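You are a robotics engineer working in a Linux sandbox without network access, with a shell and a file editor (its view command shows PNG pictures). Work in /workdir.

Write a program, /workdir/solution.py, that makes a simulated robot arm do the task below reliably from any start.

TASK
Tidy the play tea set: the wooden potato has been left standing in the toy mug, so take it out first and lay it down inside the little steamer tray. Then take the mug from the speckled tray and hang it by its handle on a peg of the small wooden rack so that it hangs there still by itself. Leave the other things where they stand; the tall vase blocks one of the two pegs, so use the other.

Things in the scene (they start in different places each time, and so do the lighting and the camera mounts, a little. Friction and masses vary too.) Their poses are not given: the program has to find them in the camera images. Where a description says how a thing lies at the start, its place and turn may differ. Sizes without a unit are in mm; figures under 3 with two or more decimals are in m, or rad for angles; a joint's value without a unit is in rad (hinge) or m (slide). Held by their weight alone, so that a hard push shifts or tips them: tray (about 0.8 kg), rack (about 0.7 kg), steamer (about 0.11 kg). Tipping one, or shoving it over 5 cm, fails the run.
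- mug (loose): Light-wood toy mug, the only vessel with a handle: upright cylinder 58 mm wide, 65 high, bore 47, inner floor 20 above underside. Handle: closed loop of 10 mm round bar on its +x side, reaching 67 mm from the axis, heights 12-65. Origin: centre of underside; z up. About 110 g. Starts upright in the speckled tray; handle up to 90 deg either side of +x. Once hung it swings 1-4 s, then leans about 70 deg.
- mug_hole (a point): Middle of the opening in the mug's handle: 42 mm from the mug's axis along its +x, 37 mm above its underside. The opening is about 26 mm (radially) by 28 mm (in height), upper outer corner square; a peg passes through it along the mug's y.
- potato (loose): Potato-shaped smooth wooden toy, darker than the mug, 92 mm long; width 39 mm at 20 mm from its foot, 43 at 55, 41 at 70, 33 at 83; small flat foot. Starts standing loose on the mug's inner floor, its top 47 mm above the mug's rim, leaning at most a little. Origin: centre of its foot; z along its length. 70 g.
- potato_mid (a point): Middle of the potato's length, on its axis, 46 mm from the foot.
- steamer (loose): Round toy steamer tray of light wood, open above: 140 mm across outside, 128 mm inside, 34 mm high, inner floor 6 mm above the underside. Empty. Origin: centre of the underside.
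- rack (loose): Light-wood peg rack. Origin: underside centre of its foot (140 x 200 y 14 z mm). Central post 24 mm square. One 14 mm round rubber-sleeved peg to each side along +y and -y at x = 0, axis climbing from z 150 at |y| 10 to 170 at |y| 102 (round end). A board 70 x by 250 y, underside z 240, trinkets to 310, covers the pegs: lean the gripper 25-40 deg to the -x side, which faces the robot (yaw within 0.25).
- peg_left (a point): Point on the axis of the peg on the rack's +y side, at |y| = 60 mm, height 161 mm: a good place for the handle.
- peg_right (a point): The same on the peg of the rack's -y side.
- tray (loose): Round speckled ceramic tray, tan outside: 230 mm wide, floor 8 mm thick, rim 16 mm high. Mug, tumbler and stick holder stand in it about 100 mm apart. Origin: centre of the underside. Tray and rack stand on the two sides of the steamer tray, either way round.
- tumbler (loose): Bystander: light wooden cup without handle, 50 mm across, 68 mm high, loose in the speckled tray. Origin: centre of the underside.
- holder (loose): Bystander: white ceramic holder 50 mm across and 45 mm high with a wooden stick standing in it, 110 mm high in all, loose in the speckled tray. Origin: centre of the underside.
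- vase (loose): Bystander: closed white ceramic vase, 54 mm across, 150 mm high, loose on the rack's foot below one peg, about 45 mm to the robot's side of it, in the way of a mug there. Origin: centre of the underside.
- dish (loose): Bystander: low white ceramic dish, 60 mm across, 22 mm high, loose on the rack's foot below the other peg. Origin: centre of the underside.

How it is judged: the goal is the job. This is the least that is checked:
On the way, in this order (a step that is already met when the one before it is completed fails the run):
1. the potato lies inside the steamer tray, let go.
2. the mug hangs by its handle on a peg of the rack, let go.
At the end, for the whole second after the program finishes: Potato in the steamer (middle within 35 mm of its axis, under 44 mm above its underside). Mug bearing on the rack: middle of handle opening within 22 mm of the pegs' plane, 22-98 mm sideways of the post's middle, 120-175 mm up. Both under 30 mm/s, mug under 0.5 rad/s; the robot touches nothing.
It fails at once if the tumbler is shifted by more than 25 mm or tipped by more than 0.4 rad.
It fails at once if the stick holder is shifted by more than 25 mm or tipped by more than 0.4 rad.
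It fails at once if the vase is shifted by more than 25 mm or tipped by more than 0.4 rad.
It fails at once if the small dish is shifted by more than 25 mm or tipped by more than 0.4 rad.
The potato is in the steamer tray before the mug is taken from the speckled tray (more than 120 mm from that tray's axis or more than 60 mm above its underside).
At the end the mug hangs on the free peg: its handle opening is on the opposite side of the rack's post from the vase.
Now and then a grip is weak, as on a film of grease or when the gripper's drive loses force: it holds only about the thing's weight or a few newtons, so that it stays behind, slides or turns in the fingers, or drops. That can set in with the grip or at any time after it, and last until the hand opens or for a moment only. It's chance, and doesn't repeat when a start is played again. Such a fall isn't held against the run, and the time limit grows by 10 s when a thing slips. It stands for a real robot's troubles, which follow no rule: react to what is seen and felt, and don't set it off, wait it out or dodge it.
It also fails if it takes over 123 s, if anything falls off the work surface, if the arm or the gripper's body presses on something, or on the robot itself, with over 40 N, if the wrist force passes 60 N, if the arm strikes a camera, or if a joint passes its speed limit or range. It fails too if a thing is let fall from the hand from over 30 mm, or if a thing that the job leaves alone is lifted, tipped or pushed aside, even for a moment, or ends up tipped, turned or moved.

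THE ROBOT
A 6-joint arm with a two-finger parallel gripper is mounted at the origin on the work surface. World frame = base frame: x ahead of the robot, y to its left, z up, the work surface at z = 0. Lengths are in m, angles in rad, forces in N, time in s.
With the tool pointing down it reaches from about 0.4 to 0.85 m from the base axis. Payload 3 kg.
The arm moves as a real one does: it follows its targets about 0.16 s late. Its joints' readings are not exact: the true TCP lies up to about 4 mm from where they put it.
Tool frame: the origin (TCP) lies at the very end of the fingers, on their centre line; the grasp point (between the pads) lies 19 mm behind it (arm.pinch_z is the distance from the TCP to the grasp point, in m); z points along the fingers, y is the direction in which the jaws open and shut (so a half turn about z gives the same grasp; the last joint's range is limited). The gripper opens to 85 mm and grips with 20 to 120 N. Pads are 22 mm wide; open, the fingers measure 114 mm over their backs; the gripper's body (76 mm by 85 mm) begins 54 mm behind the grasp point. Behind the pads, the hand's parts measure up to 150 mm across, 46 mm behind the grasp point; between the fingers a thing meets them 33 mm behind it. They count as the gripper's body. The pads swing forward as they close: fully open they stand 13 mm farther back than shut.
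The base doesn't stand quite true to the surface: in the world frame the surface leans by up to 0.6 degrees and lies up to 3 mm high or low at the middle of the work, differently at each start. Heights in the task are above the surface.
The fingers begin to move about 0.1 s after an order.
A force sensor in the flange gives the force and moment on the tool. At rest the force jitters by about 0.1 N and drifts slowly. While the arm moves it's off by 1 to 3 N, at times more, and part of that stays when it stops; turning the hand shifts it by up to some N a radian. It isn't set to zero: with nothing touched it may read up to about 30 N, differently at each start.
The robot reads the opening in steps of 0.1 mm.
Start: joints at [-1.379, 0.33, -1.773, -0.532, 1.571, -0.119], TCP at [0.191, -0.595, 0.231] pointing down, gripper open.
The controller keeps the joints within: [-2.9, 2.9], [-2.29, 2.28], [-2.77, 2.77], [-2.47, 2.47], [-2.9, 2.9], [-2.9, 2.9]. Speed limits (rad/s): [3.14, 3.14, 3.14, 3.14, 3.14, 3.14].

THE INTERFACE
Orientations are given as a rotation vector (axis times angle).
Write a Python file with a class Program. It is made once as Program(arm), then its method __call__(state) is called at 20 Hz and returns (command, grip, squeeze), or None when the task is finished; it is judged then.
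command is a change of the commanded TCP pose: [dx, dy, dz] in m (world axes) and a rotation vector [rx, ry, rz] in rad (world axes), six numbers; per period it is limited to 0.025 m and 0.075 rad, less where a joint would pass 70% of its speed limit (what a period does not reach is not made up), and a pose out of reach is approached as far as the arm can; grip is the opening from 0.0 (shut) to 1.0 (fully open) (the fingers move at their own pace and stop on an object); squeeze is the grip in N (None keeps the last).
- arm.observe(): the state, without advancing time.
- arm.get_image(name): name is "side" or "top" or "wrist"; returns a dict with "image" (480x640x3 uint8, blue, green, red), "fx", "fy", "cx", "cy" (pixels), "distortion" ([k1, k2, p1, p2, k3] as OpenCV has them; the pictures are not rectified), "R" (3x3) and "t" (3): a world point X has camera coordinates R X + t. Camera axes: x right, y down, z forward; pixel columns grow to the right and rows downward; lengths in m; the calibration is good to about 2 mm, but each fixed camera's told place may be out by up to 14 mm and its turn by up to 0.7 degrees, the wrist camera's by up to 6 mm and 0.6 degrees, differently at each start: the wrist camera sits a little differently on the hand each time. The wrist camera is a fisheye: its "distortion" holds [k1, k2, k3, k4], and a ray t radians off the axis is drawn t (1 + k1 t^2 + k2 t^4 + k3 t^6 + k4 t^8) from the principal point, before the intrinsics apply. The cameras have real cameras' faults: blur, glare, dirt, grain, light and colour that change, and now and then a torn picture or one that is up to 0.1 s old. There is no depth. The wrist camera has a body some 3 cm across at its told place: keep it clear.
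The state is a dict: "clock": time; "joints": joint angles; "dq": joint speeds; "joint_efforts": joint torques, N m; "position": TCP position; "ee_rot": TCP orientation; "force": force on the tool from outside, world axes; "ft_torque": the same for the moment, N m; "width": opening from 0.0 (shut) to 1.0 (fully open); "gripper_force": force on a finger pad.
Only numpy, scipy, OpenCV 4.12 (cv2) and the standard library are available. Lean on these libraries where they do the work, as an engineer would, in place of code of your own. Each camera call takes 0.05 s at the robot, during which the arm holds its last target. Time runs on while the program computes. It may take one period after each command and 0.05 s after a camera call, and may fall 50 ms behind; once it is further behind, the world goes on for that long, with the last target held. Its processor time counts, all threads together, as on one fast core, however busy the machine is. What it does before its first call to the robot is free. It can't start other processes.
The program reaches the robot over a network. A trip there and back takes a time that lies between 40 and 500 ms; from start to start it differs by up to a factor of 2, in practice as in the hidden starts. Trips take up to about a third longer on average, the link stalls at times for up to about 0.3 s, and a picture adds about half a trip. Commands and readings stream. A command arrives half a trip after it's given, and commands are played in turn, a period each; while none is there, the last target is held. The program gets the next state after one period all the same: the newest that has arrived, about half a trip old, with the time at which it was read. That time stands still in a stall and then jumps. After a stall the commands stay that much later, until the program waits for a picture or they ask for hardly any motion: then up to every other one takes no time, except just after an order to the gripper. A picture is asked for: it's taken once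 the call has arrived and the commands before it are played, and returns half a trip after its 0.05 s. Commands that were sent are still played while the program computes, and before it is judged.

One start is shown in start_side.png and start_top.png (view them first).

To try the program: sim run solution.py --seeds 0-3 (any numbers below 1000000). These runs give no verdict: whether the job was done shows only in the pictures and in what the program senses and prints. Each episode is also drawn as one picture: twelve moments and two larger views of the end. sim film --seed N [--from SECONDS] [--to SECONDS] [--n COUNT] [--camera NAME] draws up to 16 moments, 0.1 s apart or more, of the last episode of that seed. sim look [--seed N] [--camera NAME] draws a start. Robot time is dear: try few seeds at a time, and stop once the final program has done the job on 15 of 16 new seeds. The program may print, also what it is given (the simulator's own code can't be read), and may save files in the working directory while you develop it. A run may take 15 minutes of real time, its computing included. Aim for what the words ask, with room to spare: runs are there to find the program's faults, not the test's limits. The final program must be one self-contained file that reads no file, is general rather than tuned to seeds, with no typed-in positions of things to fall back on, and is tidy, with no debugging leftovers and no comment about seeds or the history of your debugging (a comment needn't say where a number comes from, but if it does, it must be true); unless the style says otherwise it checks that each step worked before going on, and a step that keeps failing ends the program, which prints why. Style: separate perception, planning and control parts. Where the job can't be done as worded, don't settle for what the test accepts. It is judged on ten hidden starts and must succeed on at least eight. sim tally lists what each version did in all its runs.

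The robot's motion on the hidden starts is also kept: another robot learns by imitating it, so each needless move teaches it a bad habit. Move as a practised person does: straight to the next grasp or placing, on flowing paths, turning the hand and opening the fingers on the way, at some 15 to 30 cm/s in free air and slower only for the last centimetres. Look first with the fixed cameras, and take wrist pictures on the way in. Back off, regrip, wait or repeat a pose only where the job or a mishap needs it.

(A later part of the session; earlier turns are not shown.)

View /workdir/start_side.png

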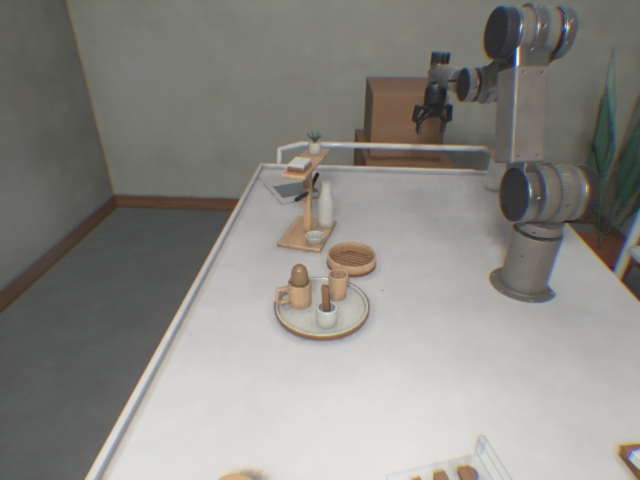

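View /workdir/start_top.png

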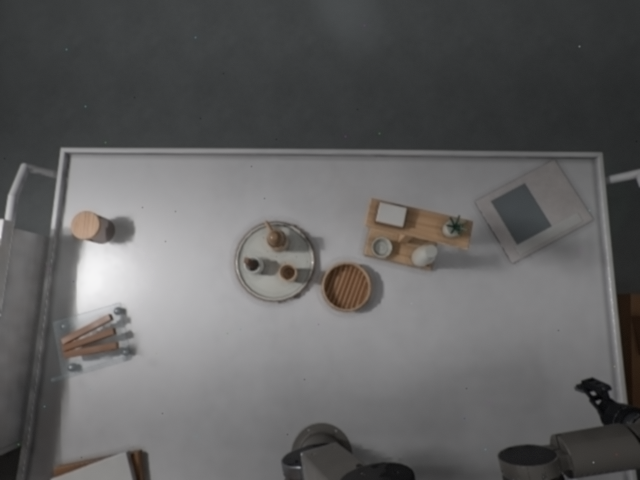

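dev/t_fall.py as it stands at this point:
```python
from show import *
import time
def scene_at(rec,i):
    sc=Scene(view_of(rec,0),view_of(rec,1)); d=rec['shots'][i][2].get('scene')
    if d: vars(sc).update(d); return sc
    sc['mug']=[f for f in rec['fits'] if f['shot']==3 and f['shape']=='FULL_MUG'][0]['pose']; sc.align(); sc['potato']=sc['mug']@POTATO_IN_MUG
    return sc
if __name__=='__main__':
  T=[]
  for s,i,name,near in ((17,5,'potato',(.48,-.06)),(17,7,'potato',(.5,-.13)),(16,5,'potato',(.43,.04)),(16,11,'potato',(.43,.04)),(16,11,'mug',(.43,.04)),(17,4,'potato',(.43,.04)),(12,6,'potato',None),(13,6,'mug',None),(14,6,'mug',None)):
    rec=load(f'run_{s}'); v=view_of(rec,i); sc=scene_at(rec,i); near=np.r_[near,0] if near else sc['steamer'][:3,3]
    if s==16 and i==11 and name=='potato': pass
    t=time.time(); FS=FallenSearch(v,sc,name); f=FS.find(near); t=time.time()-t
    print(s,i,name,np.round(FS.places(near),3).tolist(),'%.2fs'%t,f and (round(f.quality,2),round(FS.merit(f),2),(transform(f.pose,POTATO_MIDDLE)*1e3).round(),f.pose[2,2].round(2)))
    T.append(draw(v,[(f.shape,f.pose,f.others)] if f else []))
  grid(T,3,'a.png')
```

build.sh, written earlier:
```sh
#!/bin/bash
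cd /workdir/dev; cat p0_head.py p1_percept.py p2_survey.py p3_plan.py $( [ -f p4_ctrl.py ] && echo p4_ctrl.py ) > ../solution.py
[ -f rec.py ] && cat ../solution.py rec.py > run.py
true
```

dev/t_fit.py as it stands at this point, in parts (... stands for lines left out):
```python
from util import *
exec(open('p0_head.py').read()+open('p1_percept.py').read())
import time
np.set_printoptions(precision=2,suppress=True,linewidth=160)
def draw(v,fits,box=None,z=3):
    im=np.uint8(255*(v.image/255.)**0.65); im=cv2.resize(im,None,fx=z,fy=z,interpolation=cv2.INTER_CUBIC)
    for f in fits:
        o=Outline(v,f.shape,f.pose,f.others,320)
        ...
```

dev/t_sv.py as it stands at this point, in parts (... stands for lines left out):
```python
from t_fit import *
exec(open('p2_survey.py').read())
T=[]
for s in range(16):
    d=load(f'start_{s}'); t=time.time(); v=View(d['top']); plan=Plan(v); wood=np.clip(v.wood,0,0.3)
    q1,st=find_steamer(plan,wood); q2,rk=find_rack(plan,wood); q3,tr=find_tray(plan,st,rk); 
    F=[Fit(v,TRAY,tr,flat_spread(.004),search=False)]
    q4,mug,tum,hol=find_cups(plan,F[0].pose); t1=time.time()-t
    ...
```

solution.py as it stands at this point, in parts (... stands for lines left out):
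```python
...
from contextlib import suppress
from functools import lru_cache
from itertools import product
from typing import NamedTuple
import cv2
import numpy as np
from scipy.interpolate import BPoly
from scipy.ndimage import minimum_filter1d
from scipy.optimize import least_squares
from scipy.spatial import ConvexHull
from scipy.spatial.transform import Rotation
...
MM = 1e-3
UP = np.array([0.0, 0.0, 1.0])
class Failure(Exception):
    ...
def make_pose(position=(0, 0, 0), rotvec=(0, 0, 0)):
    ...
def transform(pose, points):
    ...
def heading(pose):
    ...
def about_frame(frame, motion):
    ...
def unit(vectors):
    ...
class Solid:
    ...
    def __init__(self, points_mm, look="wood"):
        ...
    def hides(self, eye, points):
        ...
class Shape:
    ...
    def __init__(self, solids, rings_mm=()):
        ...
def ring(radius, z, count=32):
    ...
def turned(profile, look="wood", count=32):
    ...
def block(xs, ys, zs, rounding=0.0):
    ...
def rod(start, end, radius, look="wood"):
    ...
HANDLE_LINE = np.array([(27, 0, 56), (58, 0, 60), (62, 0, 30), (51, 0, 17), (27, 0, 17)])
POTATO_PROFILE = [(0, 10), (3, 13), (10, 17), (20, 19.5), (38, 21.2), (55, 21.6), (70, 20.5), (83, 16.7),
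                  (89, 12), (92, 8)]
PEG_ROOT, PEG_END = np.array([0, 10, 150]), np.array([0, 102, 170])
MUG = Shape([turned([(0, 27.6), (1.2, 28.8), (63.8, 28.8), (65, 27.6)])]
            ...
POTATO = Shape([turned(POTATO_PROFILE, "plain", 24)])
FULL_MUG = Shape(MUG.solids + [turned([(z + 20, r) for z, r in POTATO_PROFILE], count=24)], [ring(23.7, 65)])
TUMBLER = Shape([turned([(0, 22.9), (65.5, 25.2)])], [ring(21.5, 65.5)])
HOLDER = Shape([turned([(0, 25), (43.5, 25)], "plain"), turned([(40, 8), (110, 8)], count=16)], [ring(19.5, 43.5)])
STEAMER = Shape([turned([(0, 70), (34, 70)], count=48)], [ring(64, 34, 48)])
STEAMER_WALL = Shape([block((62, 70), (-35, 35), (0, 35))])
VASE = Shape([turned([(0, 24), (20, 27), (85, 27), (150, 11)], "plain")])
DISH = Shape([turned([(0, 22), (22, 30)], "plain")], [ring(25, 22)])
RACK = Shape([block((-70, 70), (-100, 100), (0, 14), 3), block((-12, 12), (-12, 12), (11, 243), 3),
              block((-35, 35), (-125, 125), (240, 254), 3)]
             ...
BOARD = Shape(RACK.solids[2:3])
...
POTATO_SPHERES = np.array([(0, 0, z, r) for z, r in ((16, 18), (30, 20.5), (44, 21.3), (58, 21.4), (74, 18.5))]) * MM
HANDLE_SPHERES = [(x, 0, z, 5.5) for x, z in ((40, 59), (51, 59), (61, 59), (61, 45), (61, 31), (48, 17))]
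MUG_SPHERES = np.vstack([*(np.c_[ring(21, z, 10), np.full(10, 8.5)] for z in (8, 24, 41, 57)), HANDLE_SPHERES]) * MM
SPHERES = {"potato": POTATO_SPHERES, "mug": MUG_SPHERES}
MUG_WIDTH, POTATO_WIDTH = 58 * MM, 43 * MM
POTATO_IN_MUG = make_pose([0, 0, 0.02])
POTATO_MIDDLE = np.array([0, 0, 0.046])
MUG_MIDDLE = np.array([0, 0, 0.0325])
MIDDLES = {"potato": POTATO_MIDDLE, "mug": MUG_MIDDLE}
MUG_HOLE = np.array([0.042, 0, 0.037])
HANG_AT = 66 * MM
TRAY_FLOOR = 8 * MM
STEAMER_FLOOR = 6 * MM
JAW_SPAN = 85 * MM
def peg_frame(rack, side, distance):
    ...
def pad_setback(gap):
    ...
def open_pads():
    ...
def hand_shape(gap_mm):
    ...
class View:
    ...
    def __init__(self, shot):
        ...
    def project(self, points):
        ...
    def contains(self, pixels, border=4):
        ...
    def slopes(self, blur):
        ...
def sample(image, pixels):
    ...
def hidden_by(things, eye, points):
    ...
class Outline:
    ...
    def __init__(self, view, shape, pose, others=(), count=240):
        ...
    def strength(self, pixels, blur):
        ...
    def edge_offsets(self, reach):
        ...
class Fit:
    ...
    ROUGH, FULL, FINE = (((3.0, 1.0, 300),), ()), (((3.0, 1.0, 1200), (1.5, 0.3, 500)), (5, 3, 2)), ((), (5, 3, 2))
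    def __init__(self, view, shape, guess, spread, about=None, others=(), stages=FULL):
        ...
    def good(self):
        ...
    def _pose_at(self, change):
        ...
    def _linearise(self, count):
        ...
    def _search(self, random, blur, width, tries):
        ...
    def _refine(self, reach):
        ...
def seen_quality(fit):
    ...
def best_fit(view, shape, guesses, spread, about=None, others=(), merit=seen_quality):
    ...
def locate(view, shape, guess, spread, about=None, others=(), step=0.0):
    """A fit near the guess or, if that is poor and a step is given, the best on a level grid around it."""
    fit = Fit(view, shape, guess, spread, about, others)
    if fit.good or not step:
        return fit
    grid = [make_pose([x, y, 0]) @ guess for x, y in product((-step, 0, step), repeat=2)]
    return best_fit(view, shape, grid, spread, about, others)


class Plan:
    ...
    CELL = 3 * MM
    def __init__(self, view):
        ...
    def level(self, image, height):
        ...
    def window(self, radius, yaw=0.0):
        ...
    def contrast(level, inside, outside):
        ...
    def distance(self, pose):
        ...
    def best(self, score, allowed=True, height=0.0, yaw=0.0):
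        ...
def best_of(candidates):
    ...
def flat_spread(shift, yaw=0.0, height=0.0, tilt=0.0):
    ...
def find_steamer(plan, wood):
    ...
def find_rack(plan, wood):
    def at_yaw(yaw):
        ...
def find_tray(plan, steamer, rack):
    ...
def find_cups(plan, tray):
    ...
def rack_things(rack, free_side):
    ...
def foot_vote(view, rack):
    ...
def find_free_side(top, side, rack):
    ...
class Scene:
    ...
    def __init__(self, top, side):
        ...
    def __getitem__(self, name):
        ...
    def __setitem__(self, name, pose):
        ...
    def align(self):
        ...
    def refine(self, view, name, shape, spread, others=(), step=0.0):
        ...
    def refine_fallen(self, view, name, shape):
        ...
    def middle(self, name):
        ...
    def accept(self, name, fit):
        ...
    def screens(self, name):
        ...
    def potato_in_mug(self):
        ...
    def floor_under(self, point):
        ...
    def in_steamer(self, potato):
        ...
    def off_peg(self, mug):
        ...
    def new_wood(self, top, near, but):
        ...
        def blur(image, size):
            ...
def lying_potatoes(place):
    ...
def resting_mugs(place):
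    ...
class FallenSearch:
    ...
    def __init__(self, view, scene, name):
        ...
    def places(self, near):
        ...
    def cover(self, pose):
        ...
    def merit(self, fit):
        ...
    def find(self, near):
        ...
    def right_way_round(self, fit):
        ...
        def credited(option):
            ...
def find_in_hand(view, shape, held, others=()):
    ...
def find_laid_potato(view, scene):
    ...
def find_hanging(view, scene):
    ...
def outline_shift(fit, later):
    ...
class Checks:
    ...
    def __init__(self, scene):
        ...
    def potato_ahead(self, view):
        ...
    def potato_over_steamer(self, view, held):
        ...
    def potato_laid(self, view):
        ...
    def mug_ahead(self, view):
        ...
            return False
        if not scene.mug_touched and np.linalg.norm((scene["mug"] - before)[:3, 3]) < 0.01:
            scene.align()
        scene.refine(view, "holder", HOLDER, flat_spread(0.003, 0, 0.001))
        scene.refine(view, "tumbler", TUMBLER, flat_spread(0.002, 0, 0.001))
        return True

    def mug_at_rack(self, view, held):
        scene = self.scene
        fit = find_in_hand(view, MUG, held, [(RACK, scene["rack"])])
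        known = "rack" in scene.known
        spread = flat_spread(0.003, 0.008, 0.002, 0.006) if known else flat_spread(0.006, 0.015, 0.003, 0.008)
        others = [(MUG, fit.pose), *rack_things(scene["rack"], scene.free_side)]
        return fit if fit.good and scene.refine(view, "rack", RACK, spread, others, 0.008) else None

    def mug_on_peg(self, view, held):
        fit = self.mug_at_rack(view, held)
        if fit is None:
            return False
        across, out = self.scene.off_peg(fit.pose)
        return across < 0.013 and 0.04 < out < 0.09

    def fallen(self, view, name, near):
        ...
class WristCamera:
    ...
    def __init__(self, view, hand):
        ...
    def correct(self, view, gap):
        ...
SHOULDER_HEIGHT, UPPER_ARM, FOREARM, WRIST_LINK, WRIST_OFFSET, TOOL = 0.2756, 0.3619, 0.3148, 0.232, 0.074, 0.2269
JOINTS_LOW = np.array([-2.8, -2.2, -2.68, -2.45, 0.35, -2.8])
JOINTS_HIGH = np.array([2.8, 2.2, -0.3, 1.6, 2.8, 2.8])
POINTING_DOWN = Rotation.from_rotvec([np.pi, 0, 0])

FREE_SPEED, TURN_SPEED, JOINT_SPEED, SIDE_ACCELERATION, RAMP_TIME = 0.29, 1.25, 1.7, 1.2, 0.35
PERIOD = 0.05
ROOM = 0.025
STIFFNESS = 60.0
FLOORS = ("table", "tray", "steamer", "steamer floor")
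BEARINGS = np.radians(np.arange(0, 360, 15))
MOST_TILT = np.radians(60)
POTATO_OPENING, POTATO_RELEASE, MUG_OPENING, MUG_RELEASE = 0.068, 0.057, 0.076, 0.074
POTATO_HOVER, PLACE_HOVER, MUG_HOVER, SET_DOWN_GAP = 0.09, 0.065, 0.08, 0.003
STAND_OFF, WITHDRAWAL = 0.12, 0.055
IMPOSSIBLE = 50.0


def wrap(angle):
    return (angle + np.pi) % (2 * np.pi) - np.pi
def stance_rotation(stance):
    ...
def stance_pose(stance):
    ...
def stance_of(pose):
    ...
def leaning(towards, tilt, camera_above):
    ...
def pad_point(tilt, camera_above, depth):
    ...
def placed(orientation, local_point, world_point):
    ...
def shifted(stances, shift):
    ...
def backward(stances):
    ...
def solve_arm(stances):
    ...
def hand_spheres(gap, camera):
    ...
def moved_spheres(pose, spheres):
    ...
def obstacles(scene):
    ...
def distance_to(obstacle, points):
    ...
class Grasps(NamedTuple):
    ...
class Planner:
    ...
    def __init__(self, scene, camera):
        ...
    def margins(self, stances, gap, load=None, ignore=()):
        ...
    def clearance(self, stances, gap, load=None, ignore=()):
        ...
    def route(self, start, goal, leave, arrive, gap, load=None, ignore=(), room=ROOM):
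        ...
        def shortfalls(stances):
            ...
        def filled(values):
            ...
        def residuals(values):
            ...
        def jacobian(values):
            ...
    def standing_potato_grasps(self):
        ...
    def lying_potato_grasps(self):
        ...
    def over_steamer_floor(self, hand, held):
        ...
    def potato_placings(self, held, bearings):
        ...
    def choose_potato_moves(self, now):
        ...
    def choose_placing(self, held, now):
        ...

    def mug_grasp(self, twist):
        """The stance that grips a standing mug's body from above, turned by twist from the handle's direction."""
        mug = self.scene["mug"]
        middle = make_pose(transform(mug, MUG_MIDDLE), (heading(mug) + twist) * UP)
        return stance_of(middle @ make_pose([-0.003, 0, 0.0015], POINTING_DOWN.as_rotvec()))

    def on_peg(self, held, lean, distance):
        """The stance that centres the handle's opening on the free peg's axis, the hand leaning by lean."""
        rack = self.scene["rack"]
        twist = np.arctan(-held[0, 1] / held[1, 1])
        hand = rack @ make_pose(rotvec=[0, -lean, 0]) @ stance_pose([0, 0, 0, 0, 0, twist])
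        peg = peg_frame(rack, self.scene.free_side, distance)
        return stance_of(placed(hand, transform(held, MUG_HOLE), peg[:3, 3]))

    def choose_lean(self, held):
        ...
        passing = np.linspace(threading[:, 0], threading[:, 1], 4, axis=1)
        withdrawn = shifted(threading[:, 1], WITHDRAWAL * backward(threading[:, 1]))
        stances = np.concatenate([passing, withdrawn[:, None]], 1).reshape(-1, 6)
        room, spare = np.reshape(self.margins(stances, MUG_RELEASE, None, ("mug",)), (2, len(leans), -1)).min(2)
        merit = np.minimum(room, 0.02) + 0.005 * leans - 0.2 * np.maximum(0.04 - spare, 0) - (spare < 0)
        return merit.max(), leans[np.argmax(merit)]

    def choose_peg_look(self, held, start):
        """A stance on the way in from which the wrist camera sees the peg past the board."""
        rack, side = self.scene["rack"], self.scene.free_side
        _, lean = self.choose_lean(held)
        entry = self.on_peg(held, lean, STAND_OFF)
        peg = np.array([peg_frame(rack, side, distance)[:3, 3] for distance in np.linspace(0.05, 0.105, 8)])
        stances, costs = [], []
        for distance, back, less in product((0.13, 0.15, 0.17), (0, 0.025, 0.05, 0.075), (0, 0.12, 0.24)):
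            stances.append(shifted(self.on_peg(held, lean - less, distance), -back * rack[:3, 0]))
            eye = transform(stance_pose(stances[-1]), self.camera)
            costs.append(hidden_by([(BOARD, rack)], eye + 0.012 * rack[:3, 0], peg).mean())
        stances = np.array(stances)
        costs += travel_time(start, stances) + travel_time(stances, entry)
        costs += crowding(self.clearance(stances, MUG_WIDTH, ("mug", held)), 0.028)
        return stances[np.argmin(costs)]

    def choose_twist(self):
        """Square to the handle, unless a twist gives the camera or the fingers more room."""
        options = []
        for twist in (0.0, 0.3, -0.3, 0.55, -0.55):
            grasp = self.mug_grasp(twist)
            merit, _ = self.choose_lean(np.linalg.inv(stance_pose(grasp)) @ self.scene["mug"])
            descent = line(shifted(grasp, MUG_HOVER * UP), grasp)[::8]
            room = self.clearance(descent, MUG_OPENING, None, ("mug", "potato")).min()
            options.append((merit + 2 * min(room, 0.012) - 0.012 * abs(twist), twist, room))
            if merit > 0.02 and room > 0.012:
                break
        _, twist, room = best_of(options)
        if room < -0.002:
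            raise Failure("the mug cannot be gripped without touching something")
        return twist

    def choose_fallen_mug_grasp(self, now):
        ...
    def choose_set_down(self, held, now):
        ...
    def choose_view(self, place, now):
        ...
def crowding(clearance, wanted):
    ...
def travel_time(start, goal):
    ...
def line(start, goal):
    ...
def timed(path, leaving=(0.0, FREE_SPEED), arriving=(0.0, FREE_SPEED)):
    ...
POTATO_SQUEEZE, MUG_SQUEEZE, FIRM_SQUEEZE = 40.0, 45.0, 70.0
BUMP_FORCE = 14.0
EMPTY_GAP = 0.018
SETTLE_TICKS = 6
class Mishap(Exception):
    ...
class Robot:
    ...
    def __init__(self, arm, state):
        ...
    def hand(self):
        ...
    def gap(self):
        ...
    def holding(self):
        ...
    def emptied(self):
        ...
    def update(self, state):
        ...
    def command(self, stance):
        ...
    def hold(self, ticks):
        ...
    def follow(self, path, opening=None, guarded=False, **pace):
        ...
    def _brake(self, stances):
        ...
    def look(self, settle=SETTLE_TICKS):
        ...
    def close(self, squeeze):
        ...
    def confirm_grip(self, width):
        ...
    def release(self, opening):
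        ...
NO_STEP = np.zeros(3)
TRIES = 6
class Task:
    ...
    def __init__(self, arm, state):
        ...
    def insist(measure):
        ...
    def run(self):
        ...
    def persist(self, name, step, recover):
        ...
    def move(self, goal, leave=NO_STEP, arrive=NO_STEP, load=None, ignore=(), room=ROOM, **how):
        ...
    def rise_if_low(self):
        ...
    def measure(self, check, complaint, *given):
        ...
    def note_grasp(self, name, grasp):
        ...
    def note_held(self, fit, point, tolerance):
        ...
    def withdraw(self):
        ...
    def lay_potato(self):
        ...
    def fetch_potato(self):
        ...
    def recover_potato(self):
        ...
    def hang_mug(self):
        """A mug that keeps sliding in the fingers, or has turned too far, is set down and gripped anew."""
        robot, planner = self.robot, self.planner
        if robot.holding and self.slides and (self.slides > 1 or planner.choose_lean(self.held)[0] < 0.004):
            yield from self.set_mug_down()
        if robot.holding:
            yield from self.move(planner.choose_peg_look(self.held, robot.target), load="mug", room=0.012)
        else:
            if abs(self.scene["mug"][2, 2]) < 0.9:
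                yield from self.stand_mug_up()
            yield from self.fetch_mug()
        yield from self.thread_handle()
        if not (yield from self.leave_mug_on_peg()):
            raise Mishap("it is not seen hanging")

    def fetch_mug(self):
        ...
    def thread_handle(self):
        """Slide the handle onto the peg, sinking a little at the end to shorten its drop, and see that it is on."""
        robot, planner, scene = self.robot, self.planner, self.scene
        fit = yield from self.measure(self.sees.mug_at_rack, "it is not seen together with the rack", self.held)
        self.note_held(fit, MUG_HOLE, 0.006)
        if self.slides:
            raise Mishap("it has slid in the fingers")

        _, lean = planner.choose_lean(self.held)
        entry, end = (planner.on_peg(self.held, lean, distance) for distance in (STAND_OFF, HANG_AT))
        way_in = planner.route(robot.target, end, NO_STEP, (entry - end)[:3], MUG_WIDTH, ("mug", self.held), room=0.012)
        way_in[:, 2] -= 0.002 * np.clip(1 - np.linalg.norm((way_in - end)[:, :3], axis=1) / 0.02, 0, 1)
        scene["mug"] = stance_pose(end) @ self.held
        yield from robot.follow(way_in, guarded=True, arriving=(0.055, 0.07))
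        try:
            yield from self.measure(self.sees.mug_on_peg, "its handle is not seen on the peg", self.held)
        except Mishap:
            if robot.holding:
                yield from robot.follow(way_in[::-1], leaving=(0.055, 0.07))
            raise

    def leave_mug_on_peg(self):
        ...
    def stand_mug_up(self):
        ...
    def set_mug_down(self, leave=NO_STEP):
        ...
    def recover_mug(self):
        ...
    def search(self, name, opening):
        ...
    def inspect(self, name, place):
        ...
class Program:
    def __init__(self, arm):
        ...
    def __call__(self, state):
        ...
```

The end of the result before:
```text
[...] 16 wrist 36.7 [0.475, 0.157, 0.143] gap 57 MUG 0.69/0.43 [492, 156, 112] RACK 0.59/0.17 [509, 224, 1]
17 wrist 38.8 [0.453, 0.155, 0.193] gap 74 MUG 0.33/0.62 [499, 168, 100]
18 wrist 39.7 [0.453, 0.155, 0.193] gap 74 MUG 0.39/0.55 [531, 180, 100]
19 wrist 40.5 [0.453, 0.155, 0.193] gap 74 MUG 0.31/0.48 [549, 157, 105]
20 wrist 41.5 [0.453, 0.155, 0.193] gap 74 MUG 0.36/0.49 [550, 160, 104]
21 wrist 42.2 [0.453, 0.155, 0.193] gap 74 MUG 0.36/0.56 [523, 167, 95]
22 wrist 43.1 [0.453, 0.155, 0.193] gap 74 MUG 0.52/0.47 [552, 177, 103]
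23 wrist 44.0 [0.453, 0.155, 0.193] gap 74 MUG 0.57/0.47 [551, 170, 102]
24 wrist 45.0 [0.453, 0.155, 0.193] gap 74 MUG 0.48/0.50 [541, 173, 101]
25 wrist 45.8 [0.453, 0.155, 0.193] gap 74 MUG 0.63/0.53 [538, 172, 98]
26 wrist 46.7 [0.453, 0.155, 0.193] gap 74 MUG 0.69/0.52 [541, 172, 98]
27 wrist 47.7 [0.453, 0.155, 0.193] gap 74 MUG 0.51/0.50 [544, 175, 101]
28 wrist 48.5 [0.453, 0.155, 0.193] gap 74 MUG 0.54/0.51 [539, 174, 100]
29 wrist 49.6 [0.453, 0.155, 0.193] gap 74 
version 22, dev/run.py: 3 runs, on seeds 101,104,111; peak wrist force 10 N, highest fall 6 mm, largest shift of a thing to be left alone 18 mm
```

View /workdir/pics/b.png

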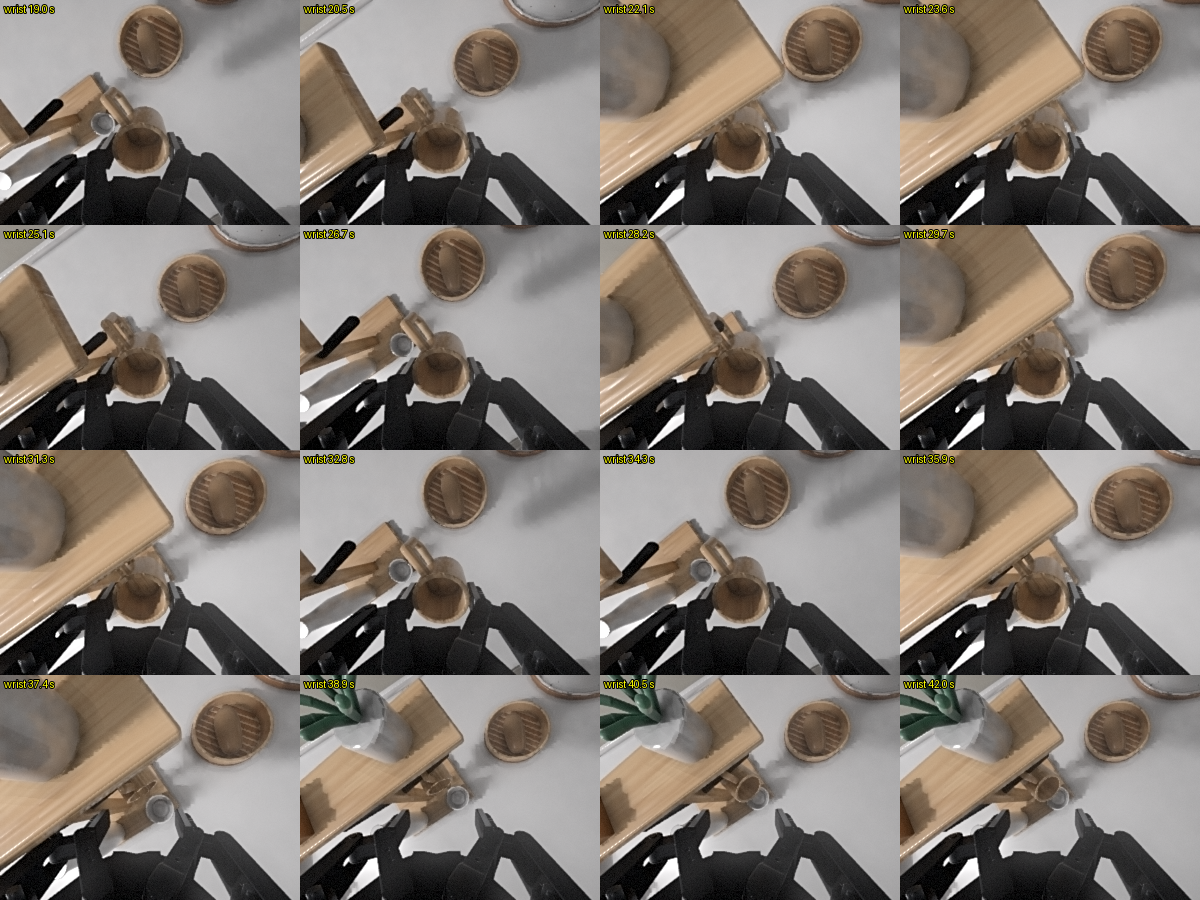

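```bash
cd /workdir/dev; export OMP_NUM_THREADS=1 OPENBLAS_NUM_THREADS=1; cat > t_111.py <<'P'
from t_fall import *
rec=load('run_111'); L=rec['log']; view_of(rec,7); sc=scene_at(rec,8); cam=rec['cam']
print('told',cam.told[:3,3]*1e3,'mount',cam.mount[:3,3]*1e3,'rack',sc['rack'][:3,3],heading(sc['rack']),sc.free_side)
f=[f for f in rec['fits'] if f['shape']=='MUG' and f['shot']==7][0]; held=np.linalg.inv(f['hand'])@f['pose']
P=Planner(sc,cam.told[:3,3]); print('merit,lean',P.choose_lean(held),'twist',np.arctan(-held[0,1]/held[1,1]))
a,b=rec['shots'][7][3],rec['shots'][8][3]; F0=np.array(L[a][0]['force']); T0=np.array(L[a][0]['ft_torque'])
sph=hand_spheres(MUG_WIDTH,tuple(cam.mount[:3,3])); O=obstacles(sc)
for st,t,g,q in L[a+10:b+4:2]:
    h=make_pose(st['position'],st['ee_rot']); w=moved_spheres(h,sph); D=np.array([distance_to(o,w[:,:3])-w[:,3] if o[0] not in('mug','potato') else w[:,3]*0+1 for o in O]); i,j=np.unravel_index(D.argmin(),D.shape)
    print('%.1f'%st['clock'],transform(np.linalg.inv(sc['rack']),h[:3,3])*1e3,'F',np.array(st['force'])-F0,'M',np.array(st['ft_torque'])-T0,'min %.1f'%(D.min()*1e3),O[i][0],i,sph[j]*1e3)
P
python3 t_111.py; python3 show.py 111 7 8 11 16; cd ..; sim film --seed 111 --from 20.2 --to 22.2 --n 6 --camera side
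```

View /workdir/pics/a.png

```text
told [  70.96    9.05 -140.39] mount [  73.02    8.58 -140.78] rack [ 0.5   0.22 -0.  ] 0.08384098955725931 -1
merit,lean (np.float64(-0.008991992975127212), np.float64(0.3839724354387525)) twist -0.555533822387609
19.9 [ -93.47 -172.83  176.51] F [ 0.41 -1.19  1.06] M [-0.05 -0.01  0.  ] min 21.2 rack 14 [  0. -61. -68.  15.]
20.1 [ -92.54 -169.45  174.54] F [-0.07 -1.15  0.73] M [-0.09 -0.02 -0.02] min 20.3 rack 14 [  0. -61. -68.  15.]
20.2 [ -87.58 -161.72  170.03] F [-0.4  -0.76  0.34] M [-0.03 -0.02 -0.02] min 16.1 rack 14 [  0. -61. -68.  15.]
20.3 [ -78.56 -151.84  165.82] F [-1.37 -0.52  0.75] M [-0.03  0.03 -0.01] min 9.0 rack 14 [  0. -61. -68.  15.]
20.4 [ -66.56 -142.47  163.19] F [-1.21 -0.65  0.06] M [0.01 0.04 0.  ] min 0.6 rack 14 [  0. -61. -68.  15.]
20.5 [ -53.52 -135.32  161.84] F [-1.13 -1.24  1.34] M [-0.05  0.22  0.03] min -7.0 rack 14 [  0. -61. -68.  15.]
20.5 [ -47.35 -132.63  160.2 ] F [-1.11 -1.33  0.38] M [-0.1   0.27  0.05] min -8.2 rack 14 [  0. -61. -68.  15.]
20.7 [ -42.08 -127.72  158.34] F [-1.65 -2.35  0.99] M [-0.13  0.33  0.04] min -7.8 rack 14 [ 22. -26. -89.  16.]
20.8 [ -40.82 -119.36  156.27] F [0.69 0.2  1.5 ] M [-0.07  0.18 -0.  ] min -7.6 rack 14 [ 22. -26. -89.  16.]
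20.9 [ -41.74 -109.25  153.5 ] F [ 0.35 -0.69  1.54] M [-0.02  0.18  0.03] min -6.4 rack 14 [ 22. -26. -89.  16.]
21.0 [ -42.61 -103.88  151.52] F [ 1.18 -5.34  3.67] M [-0.62 -0.35 -0.48] min -5.6 rack 14 [ 22. -26. -89.  16.]
21.0 [-42.2  -98.83 150.53] F [ 0.01 -1.05 -0.17] M [-0.11  0.1   0.02] min -5.9 rack 14 [ 22. -26. -89.  16.]
21.2 [-41.41 -88.35 148.42] F [-0.99 -1.93  0.85] M [-0.15  0.37  0.07] min -6.5 rack 14 [ 22. -26. -89.  16.]
21.3 [-40.92 -82.24 147.07] F [-1.39 -1.46  1.02] M [-0.11  0.33  0.05] min -6.9 rack 14 [ 22. -26. -89.  16.]
21.4 [-40.54 -75.76 145.35] F [-0.41 -0.72  0.66] M [-0.09  0.24  0.03] min -7.2 rack 14 [ 22. -26. -89.  16.]
23.8 [-40.13 -64.94 142.18] F [ 0.35 -1.11  1.23] M [-0.04  0.19  0.02] min -6.9 rack 14 [ 22. -26. -89.  16.]
23.8 [-40.11 -64.98 142.18] F [ 0.43 -0.73  1.39] M [-0.05  0.18  0.  ] min -6.9 rack 14 [ 22. -26. -89.  16.]
picture: /workdir/pics/part_5_111.png
```

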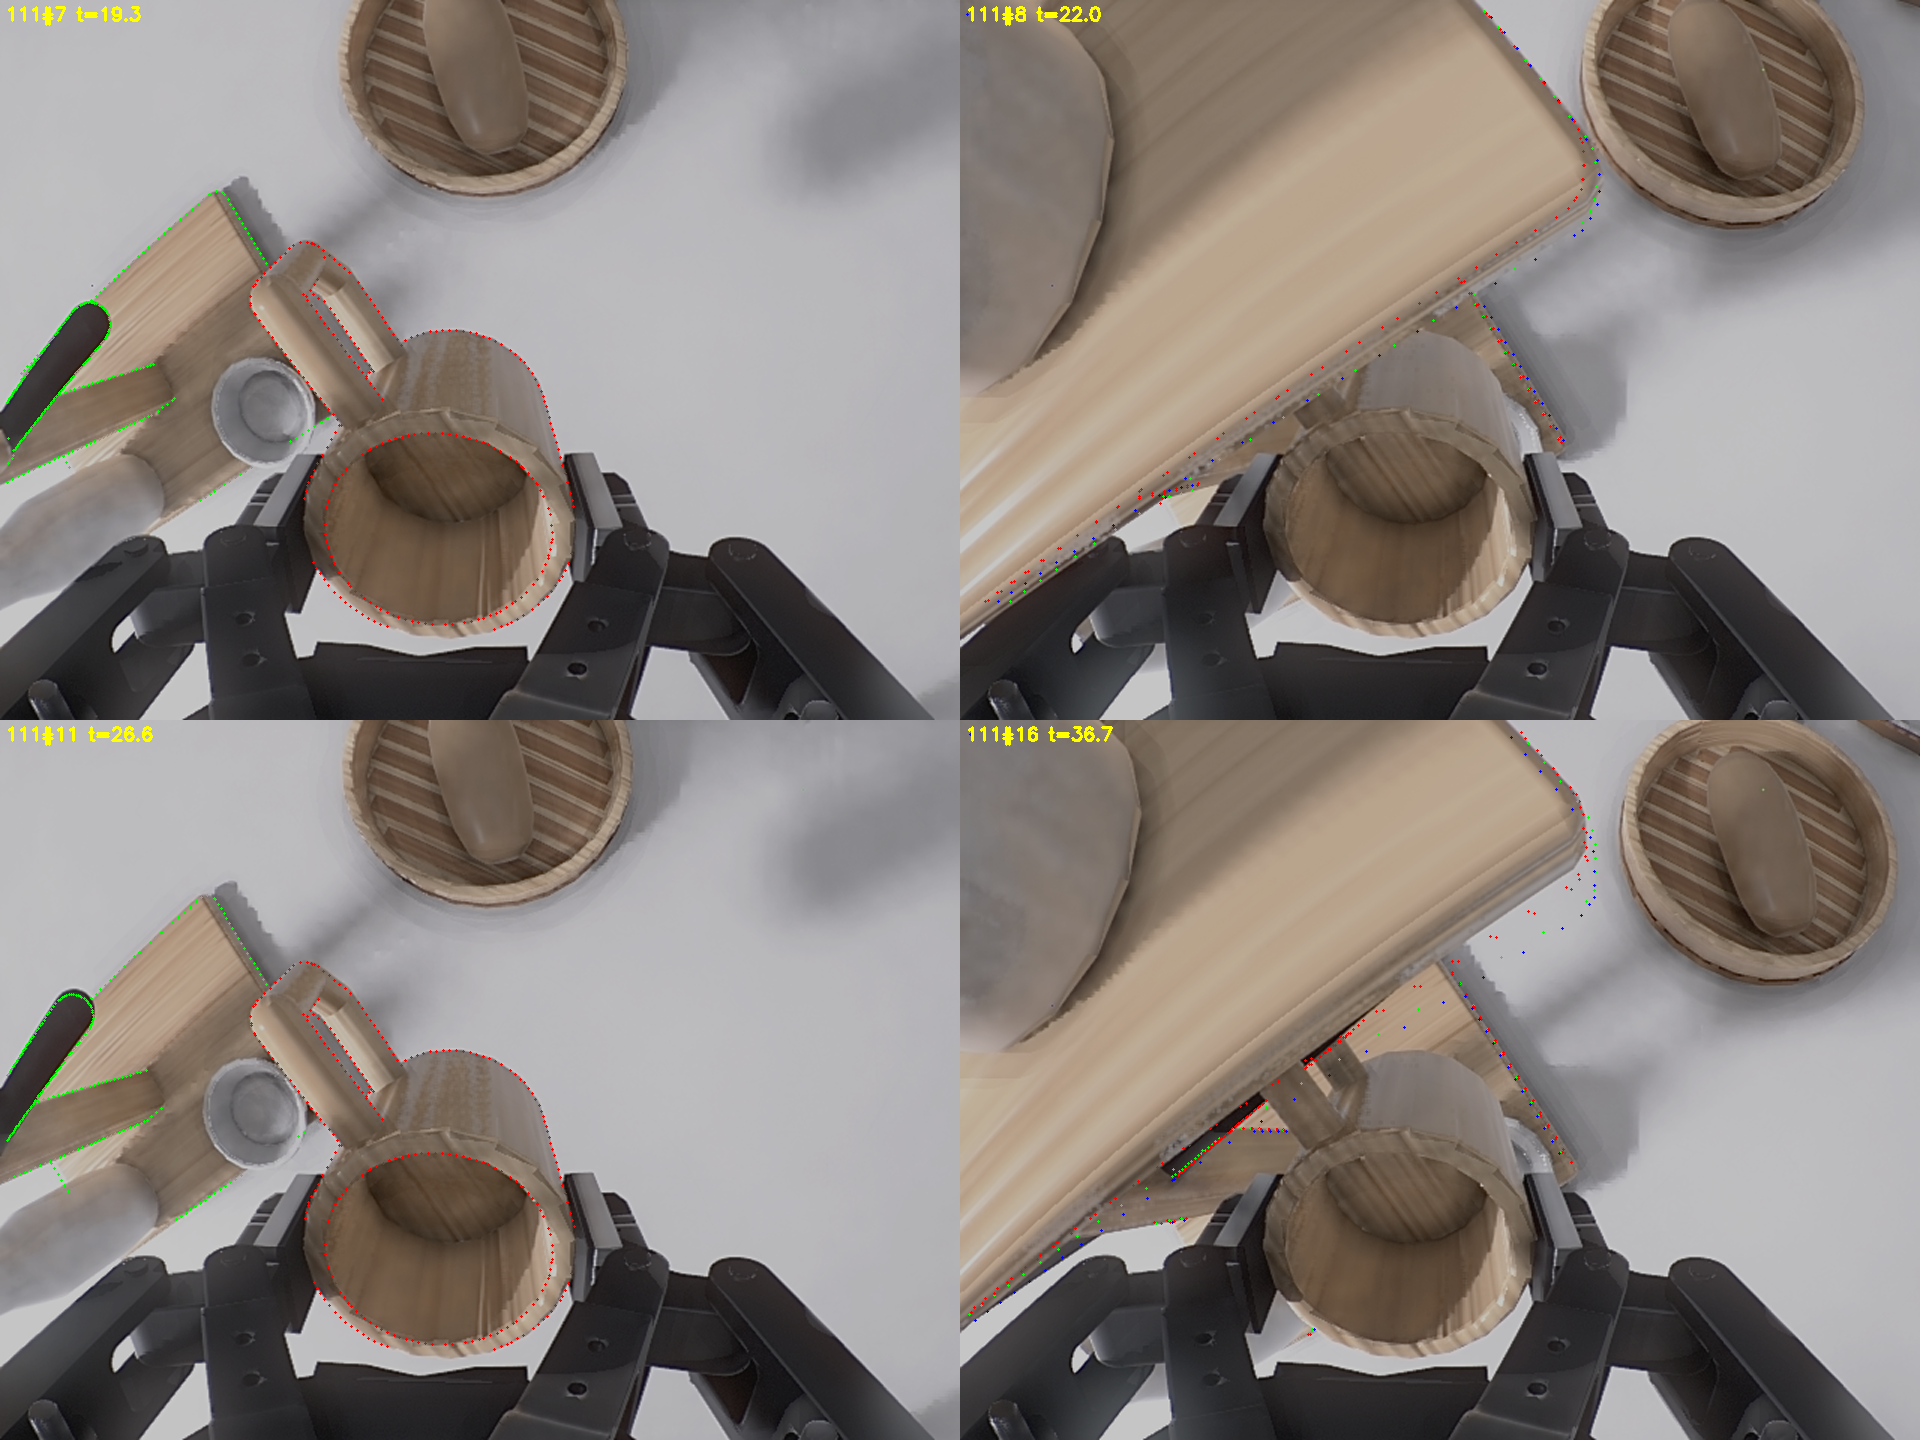

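```bash
cd /workdir/dev; export OMP_NUM_THREADS=1 OPENBLAS_NUM_THREADS=1; cat mc.py; cat > t_att.py <<'P'
from t_fall import *
rec=load('run_111'); view_of(rec,7); sc=scene_at(rec,8); cam=rec['cam']; P=Planner(sc,cam.told[:3,3])
def held_for(tw): return np.linalg.inv(make_pose([0,0,.0325],tw*UP)@make_pose([-0.003,0,0.0015],POINTING_DOWN.as_rotvec()))
def st(held,lean,roll,yaw,d):
    rack=sc['rack']; twist=np.arctan(-held[0,1]/held[1,1])
    hand=rack@make_pose(rotvec=[0,0,yaw])@make_pose(rotvec=[sc.free_side*roll,0,0])@make_pose(rotvec=[0,-lean,0])@stance_pose([0,0,0,0,0,twist])
    return stance_of(placed(hand,transform(held,MUG_HOLE),peg_frame(rack,sc.free_side,d)[:3,3]))
def ev(tw,lean,roll,yaw):
    h=held_for(tw); a,b=st(h,lean,roll,yaw,STAND_OFF),st(h,lean,roll,yaw,HANG_AT); S_=np.vstack([np.linspace(a,b,4),shifted(b,WITHDRAWAL*backward(b))])
    d,sp=P.margins(S_,MUG_RELEASE,None,('mug',)); dm,_=P.margins(S_[:4],MUG_WIDTH,('mug',h),('peg',))
    skew=np.degrees(np.arccos(abs((stance_pose(b)@h)[:3,1]@peg_frame(sc['rack'],sc.free_side,.06)[:3,1])))
    return d.min()*1e3,dm.min()*1e3,sp.min(),skew
if __name__=='__main__':
  for l in (22,26,30,34,38): print(l,np.round(ev(0,np.radians(l),0,0),2))
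  for roll,yaw in product((0,.2,.35,.5),(-.3,-.15,0,.15,.3)):
    R=[(ev(tw,np.radians(l),roll,yaw),tw,l) for tw in (-.3,0,.3) for l in range(22,44,2)]; R=[r for r in R if r[0][2]>.02]
    if R: r=max(R,key=lambda r:min(r[0][:2])); print(roll,yaw,np.round(r[0],2),r[1:])
P
python3 t_att.py
```

```text
from show import *
import time
from multiprocessing import Pool
def make(seed):
    r=np.random.default_rng(seed); sc=Scene.__new__(Scene); sg=r.choice([-1,1])
    while True:
        st=np.array([r.uniform(.43,.63),r.uniform(-.1,.1),0]); tr=np.array([r.uniform(.48,.68),st[1]+sg*r.uniform(.19,.24),0]); rk=make_pose([r.uniform(.5,.65),st[1]-sg*r.uniform(.19,.36),0],r.uniform(-.25,.25)*UP)
        d=np.abs(transform(np.linalg.inv(rk),st))[:2]-[.07,.1]
        if np.linalg.norm(np.maximum(d,0))>.08 and .15<abs(rk[1,3])<.34 and abs(tr[1])<.31 and -.06<tr[0]-st[0]<.14: break
    a=r.uniform(0,6.3); h=r.choice([-1,1]); it=[tr+[.058*np.cos(a+h*k*2.094)+r.normal(0,.003),.058*np.sin(a+h*k*2.094)+r.normal(0,.003),.008] for k in range(3)]
    while True:
        mug=make_pose(it[0],r.uniform(-1.57,1.57)*UP)
        if min(np.linalg.norm(transform(mug,[.062,0,0])-p) for p in it[1:])>.04: break
    sc.poses=dict(steamer=make_pose(st),tray=make_pose(tr),rack=rk,mug=mug,potato=mug@POTATO_IN_MUG,tumbler=make_pose(it[1]),holder=make_pose(it[2]),table=np.eye(4))
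    sc.free_side=r.choice([-1,1]); sc.lost=None; sc.known=set()
    return sc,Planner(sc,np.array([.071,.009,-.1404]))
def one(seed):
    sc,P=make(seed); now=np.array([.191,-.595,.231,0,0,-1.26]); R=[]; Z=NO_STEP; stage=[]
    def go(n,a,b,l,ar,gap,ld=None,ig=(),room=ROOM,**k):
        stage.append(n); t=time.time(); r=P.route(a,b,l,ar,gap,ld,ig,room); t=time.time()-t; tr=timed(r,**k)
        far=np.minimum(np.linalg.norm(r[:,:3]-a[:3],axis=1),np.linalg.norm(r[:,:3]-b[:3],axis=1))>.06
        c=P.clearance(r,gap,ld,ig); R.append((n,tr,len(tr)*.05,c[far].min() if far.any() else c.min(),t,np.abs(np.diff(solve_arm(tr)[0],axis=0)).max()*20)); return b
    try:
        stage.append('choose'); g,p=(lambda n:P.choose_potato_moves(n)[::2])(now); held=np.linalg.inv(stance_pose(g))@sc['potato']
        h=go('hover',now,shifted(g,POTATO_HOVER*backward(g)),Z,Z,.068,room=.045); go('in',h,g,Z,.03*backward(g),.068,None,('potato',),.012,arriving=(.015,.08))
        h=go('carry',g,shifted(p,PLACE_HOVER*UP),.055*UP,Z,.043,('potato',held),leaving=(.03,.12)); go('down',h,p,Z,.03*UP,.043,('potato',held),(),.008,arriving=(.015,.06)); sc['potato']=stance_pose(p)@held
        stage.append('twist'); tw=P.choose_twist(); m=P.mug_grasp(tw); hm=np.linalg.inv(stance_pose(m))@sc['mug']; merit,lean=P.choose_lean(hm)
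        h=go('tomug',p,shifted(m,MUG_HOVER*UP),.035*UP,Z,.076,None,('potato',)); go('min',h,m,Z,.04*UP,.076,None,('mug',),.01,arriving=(.015,.08))
        look=P.choose_peg_look(hm,m); go('torack',m,look,.02*UP,Z,.058,('mug',hm)); e,f=(P.on_peg(hm,lean,d) for d in (STAND_OFF,HANG_AT)); go('thread',look,f,Z,(e-f)[:3],.058,('mug',hm),(),.012,arriving=(.055,.07))
        return seed,None,R,dict(lean=np.degrees(lean),merit=merit*1e3,tw=tw,above=held[2,2]*held[0,2]>0,outer=sc.free_side*sc['rack'][1,3]>0)
    except Failure as e: return seed,stage[-1]+': '+str(e),R,None
def plot(seed):
    sc,_=make(seed); _,err,R,info=one(seed); im=np.full((560,640,3),255,np.uint8); top=lambda p:np.int32(np.stack([320-p[...,1]*520,400-(p[...,0]-.1)*520],-1)); side=lambda p:np.int32(np.stack([320-p[...,1]*520,555-p[...,2]*520],-1)); a=np.linspace(0,6.3,30)
    for name,pose,kind,*rg in obstacles(sc)[2:-2]:
        pts=np.c_[rg[0][1]*np.cos(a),rg[0][1]*np.sin(a),a*0+rg[1][1]] if kind=='tube' else np.array([(rg[0][i],rg[1][j],rg[2][1]) for i,j in ((0,0),(0,1),(1,1),(1,0))])
        for f in (top,side): cv2.polylines(im,[f(transform(pose,pts*MM))],True,(170,170,170))
    for k,r in enumerate(R):
        for f in (top,side):
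            for q in f(r[1]): cv2.circle(im,q,1,[(0,0,255),(0,150,0),(255,0,0),(0,0,0)][k//2],-1)
    cv2.putText(im,f"{seed} "+' '.join(f"{r[2]:.1f}" for r in R),(5,20),0,.6,(0,0,0)); return im
if __name__=='__main__':
    with Pool(4) as p: O=p.map(one,range(int(sys.argv[1])))
    for o in O:
        if o[1]: print(o[:2])
    G=[o for o in O if not o[1]]
    for k in range(8): 
        A=np.array([[o[2][k][2],o[2][k][3]*1e3,o[2][k][1][:,2].max()*1e3,o[2][k][4],o[2][k][5]] for o in G]); print(G[0][2][k][0].ljust(7),*[f"{n} {np.percentile(A[:,j],[0,5,50,95,100])}" for j,n in enumerate(['T','clear','zmax','cpu'])],'qd',A[:,4].max().round(2),'worst',G[np.argmin(A[:,1])][0])
    for n in ('lean','merit'): print(n,np.percentile([o[3][n] for o in G],[0,2,5,20,50]))
    print('twist',np.mean([o[3]['tw']!=0 for o in G]),'above',np.mean([o[3]['above'] for o in G]))
    grid([plot(s) for s in [o[0] for o in G if o[3]['outer']][:5]+[o[0] for o in G if not o[3]['outer']][:4]],3,'a.png')
22 [-16.44 -16.44   0.02  12.26]
26 [-7.24 -7.24 -0.03 12.26]
30 [ 1.91  1.91 -0.05 12.26]
34 [ 6.01 10.89 -0.16 12.26]
38 [ 1.93 19.67 -0.32 12.26]
0 -0.3 [-2.35 -2.35  0.02 21.01] (0, 28)
0 -0.15 [-4.68 -4.68  0.02 14.94] (-0.3, 24)
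0 0 [-10.89 -10.89   0.02  12.26] (-0.3, 22)
0.2 -0.3 [ 7.32  7.32  0.05 16.84] (0, 36)
0.2 -0.15 [1.26 1.26 0.03 8.45] (-0.3, 30)
0.2 0 [-7.61 -7.61  0.04  0.81] (-0.3, 24)
0.2 0.15 [-11.81 -11.81   0.03   8.45] (0.3, 22)
0.35 -0.3 [ 6.98  6.98  0.07 18.24] (0, 38)
0.35 -0.15 [ 9.29  9.29  0.04 11.34] (0.3, 34)
0.35 0 [2.08 2.08 0.03 7.79] (0.3, 28)
0.35 0.15 [-1.46 -1.46  0.02 11.34] (0.3, 24)
0.5 -0.3 [ 8.06  8.41  0.08 22.91] (-0.3, 40)
0.5 -0.15 [ 9.81  9.81  0.08 18.24] (-0.3, 34)
0.5 0 [ 6.19  6.19  0.05 16.38] (-0.3, 30)
0.5 0.15 [ 2.58  2.58  0.03 18.24] (0, 26)
```

```bash
cd /workdir/dev; export OMP_NUM_THREADS=1 OPENBLAS_NUM_THREADS=1; cp ../solution.py v21_solution.py; python3 - <<'P'
def sub(path, old, new):
    s=open(path).read(); assert s.count(old)==1,(path,old,s.count(old)); open(path,'w').write(s.replace(old,new))
p,v,l,c='p1_percept.py','p2_survey.py','p3_plan.py','p4_ctrl.py'
s=open(l).read(); a=s.index('    def on_peg('); b=s.index('    def choose_peg_look')
s=s[:a]+'''    def on_peg(self, held, attitude, distance):
        """The stance that centres the handle's opening on the free peg's axis.

        attitude is the hand's lean towards the robot, and a roll and a yaw that bring its body round towards the post.
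        """
        rack, side = self.scene["rack"], self.scene.free_side
        lean, roll, yaw = attitude
        turn = Rotation.from_euler("zyxz"[1:], [-lean, side * roll, side * yaw])
        hand = rack @ make_pose(rotvec=turn.as_rotvec()) @ stance_pose([0, 0, 0, 0, 0, np.arctan(-held[0, 1] / held[1, 1])])
        return stance_of(placed(hand, transform(held, MUG_HOLE), peg_frame(rack, side, distance)[:3, 3]))

    def choose_attitude(self, held):
        """The merit, the room and the attitude of the best way to hold the hand at the peg.

        A plain lean is preferred. Close to the base the joints don't allow enough of it, and the hand comes in askew.
        """
        plain = self.best_attitude(held, product(np.radians(np.arange(25, 41, 1.5)), [0], [0]))
        if plain[0] > 0.014:
            return plain
        askew = [(lean, *skew) for lean in np.radians(np.arange(25, 41, 3)) for skew in SKEWS]
        return best_of([plain, self.best_attitude(held, askew)])

    def best_attitude(self, held, attitudes):
        attitudes = np.array(list(attitudes))
        entry, end = (np.array([self.on_peg(held, one, out) for one in attitudes]) for out in (STAND_OFF, HANG_AT))
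        stances = np.vstack([*np.linspace(entry, end, 4), shifted(end, WITHDRAWAL * backward(end))])
        room, spare = np.reshape(self.margins(stances, MUG_RELEASE, None, ("mug",)), (2, -1, len(attitudes))).min(1)
        room -= spare < 0
        merit = np.minimum(room, 0.02) + attitudes @ [0.005, -0.004, -0.008] - 0.2 * np.maximum(0.04 - spare, 0)
        return best_of(zip(merit, room, attitudes))

'''+s[b:]
s=s.replace('"zyxz"[1:]','"yxz"')
s=s.replace('''        hand = rack @ make_pose(rotvec=turn.as_rotvec()) @ stance_pose([0, 0, 0, 0, 0, np.arctan(-held[0, 1] / held[1, 1])])
''','''        twist = np.arctan(-held[0, 1] / held[1, 1])
        hand = rack @ make_pose(rotvec=turn.as_rotvec()) @ stance_pose([0, 0, 0, 0, 0, twist])
''')
open(l,'w').write(s)
sub(l,'''        _, lean = self.choose_lean(held)
        entry = self.on_peg(held, lean, STAND_OFF)''','''        *_, attitude = self.choose_attitude(held)
        entry = self.on_peg(held, attitude, STAND_OFF)''')
sub(l,'self.on_peg(held, lean - less, distance)','self.on_peg(held, attitude - [less, 0, 0], distance)')
sub(l,'merit, _ = self.choose_lean(','merit, *_ = self.choose_attitude(')
sub(l,'MOST_TILT = np.radians(60)\n','MOST_TILT = np.radians(60)\nSKEWS = ((0, 0.15), (0.2, 0), (0.2, 0.15), (0.2, 0.28), (0.35, 0.12), (0.35, 0.25), (0.47, 0.15))\n')
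sub(c,'planner.choose_lean(self.held)[0] < 0.004','planner.choose_attitude(self.held)[1] < 0.004')
sub(c,'''        _, lean = planner.choose_lean(self.held)
        entry, end = (planner.on_peg(self.held, lean, distance)''','''        _, room, attitude = planner.choose_attitude(self.held)
        if room < 0:
            yield from self.set_mug_down()
            raise Failure("the hand cannot reach the free peg without touching the rack")
        entry, end = (planner.on_peg(self.held, attitude, distance)''')
sub(p,'if fit.good or not step:','if fit.quality > 0.4 or not step:')
sub(v,'def mug_at_rack(self, view, held):','def mug_at_rack(self, view, held, least_share=0.15):')
sub(v,'''        return fit if fit.good and scene.refine(view, "rack", RACK, spread, others, 0.008) else None
''','''        rack = locate(view, RACK, scene["rack"], spread, None, others, 0.008)
        if not (fit.good and rack.quality > 0.4 and rack.share > least_share):
            return None
        scene["rack"] = rack.pose
        return fit
''')
sub(v,'''        fit = self.mug_at_rack(view, held)
''','''        """This close, the board may hide most of the rack."""
        fit = self.mug_at_rack(view, held, 0.05)
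''')
s=open('mc.py').read()
s=s.replace('merit,lean=P.choose_lean(hm)','_,merit,lean=P.choose_attitude(hm)').replace('lean=np.degrees(lean),','lean=np.degrees(lean[0]),askew=lean[1:].any(),rack=sc["rack"][:2,3].round(2),')
s=s.replace('r.uniform(.5,.65),st[1]-sg*r.uniform(.19,.36)','r.uniform(.45,.72),st[1]-sg*r.uniform(.15,.36)').replace('.15<abs(rk[1,3])<.34','.05<abs(rk[1,3])<.35 and .53<np.hypot(*rk[:2,3])<.74').replace('r.uniform(.43,.63),r.uniform(-.1,.1)','r.uniform(.41,.66),r.uniform(-.12,.12)')
s=s.replace("    print('twist'","    print('askew',np.mean([o[3]['askew'] for o in G]),'tight',[(o[0],o[3]['rack'].tolist(),round(o[3]['merit'],1),o[3]['tw'],round(o[3]['lean'])) for o in G if o[3]['merit']<7])\n    print('twist'")
open('mc.py','w').write(s)
P
./build.sh; grep -n choose_lean ../solution.py; awk 'length>120{print FILENAME":"FNR}' p?_*.py; time python3 mc.py 300 | tail -22
```

```text
(286, 'torack: no clear path is found')
hover   T [1.55 1.85 3.2  3.9  4.1 ] clear [ 41.89  43.3   45.02  88.42 113.65] zmax [230.75 230.8  230.98 299.03 332.7 ] cpu [0.01 0.02 0.09 0.15 0.22] qd 1.72 worst 171
in      T [0.85 0.85 0.85 0.95 1.  ] clear [ 5.85 10.2  12.81 12.81 12.81] zmax [137.79 137.79 137.9  147.56 155.36] cpu [0.02 0.02 0.03 0.03 0.09] qd 1.52 worst 41
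carry   T [2.   2.1  2.3  2.55 2.7 ] clear [13.03 13.25 13.96 14.36 14.52] zmax [157.87 162.77 171.15 191.85 199.18] cpu [0.02 0.02 0.03 0.12 0.17] qd 1.77 worst 175
down    T [0.85 0.85 0.85 0.85 0.9 ] clear [3. 3. 3. 3. 3.] zmax [82.68 82.68 82.68 85.99 88.02] cpu [0.02 0.02 0.03 0.03 0.23] qd 1.17 worst 0
tomug   T [1.1  1.2  1.45 1.7  2.5 ] clear [24.23 24.72 41.96 50.85 53.37] zmax [122.   122.   122.   138.12 145.65] cpu [0.02 0.02 0.03 0.13 0.21] qd 1.77 worst 278
min     T [0.85 0.85 0.85 0.85 0.85] clear [ 9.77 11.81 21.35 39.66 42.07] zmax [121.1 121.1 121.1 121.1 121.1] cpu [0.01 0.02 0.02 0.03 0.03] qd 1.09 worst 13
torack  T [1.3  1.45 2.2  3.3  3.85] clear [16.69 21.9  24.34 46.72 52.32] zmax [144.86 144.95 166.96 252.06 369.3 ] cpu [0.02 0.03 0.15 0.25 0.83] qd 1.75 worst 128
thread  T [1.2  1.35 1.45 1.55 1.7 ] clear [-6.02  5.68  5.76  6.35 11.99] zmax [144.78 145.2  149.1  161.37 173.49] cpu [0.02 0.03 0.03 0.14 0.32] qd 1.94 worst 218
lean [25.   32.44 35.5  38.5  40.  ]
merit [-4.54  6.28 13.19 17.7  22.75]
askew 0.14381270903010032 tight [(10, [0.49, -0.22], np.float64(3.2), 0.0, 34), (218, [0.52, -0.12], np.float64(-4.5), 0.0, 28), (225, [0.52, -0.15], np.float64(0.3), 0.0, 25), (249, [0.51, -0.19], np.float64(0.3), 0.0, 25), (260, [0.5, -0.19], np.float64(1.8), 0.3, 28), (264, [0.49, 0.24], np.float64(6.4), 0.3, 34), (284, [0.5, 0.18], np.float64(1.4), 0.0, 31)]
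twist 0.16387959866220736 above 0.7926421404682275

real	1m13.289s
user	4m16.717s
sys	0m1.523s
```

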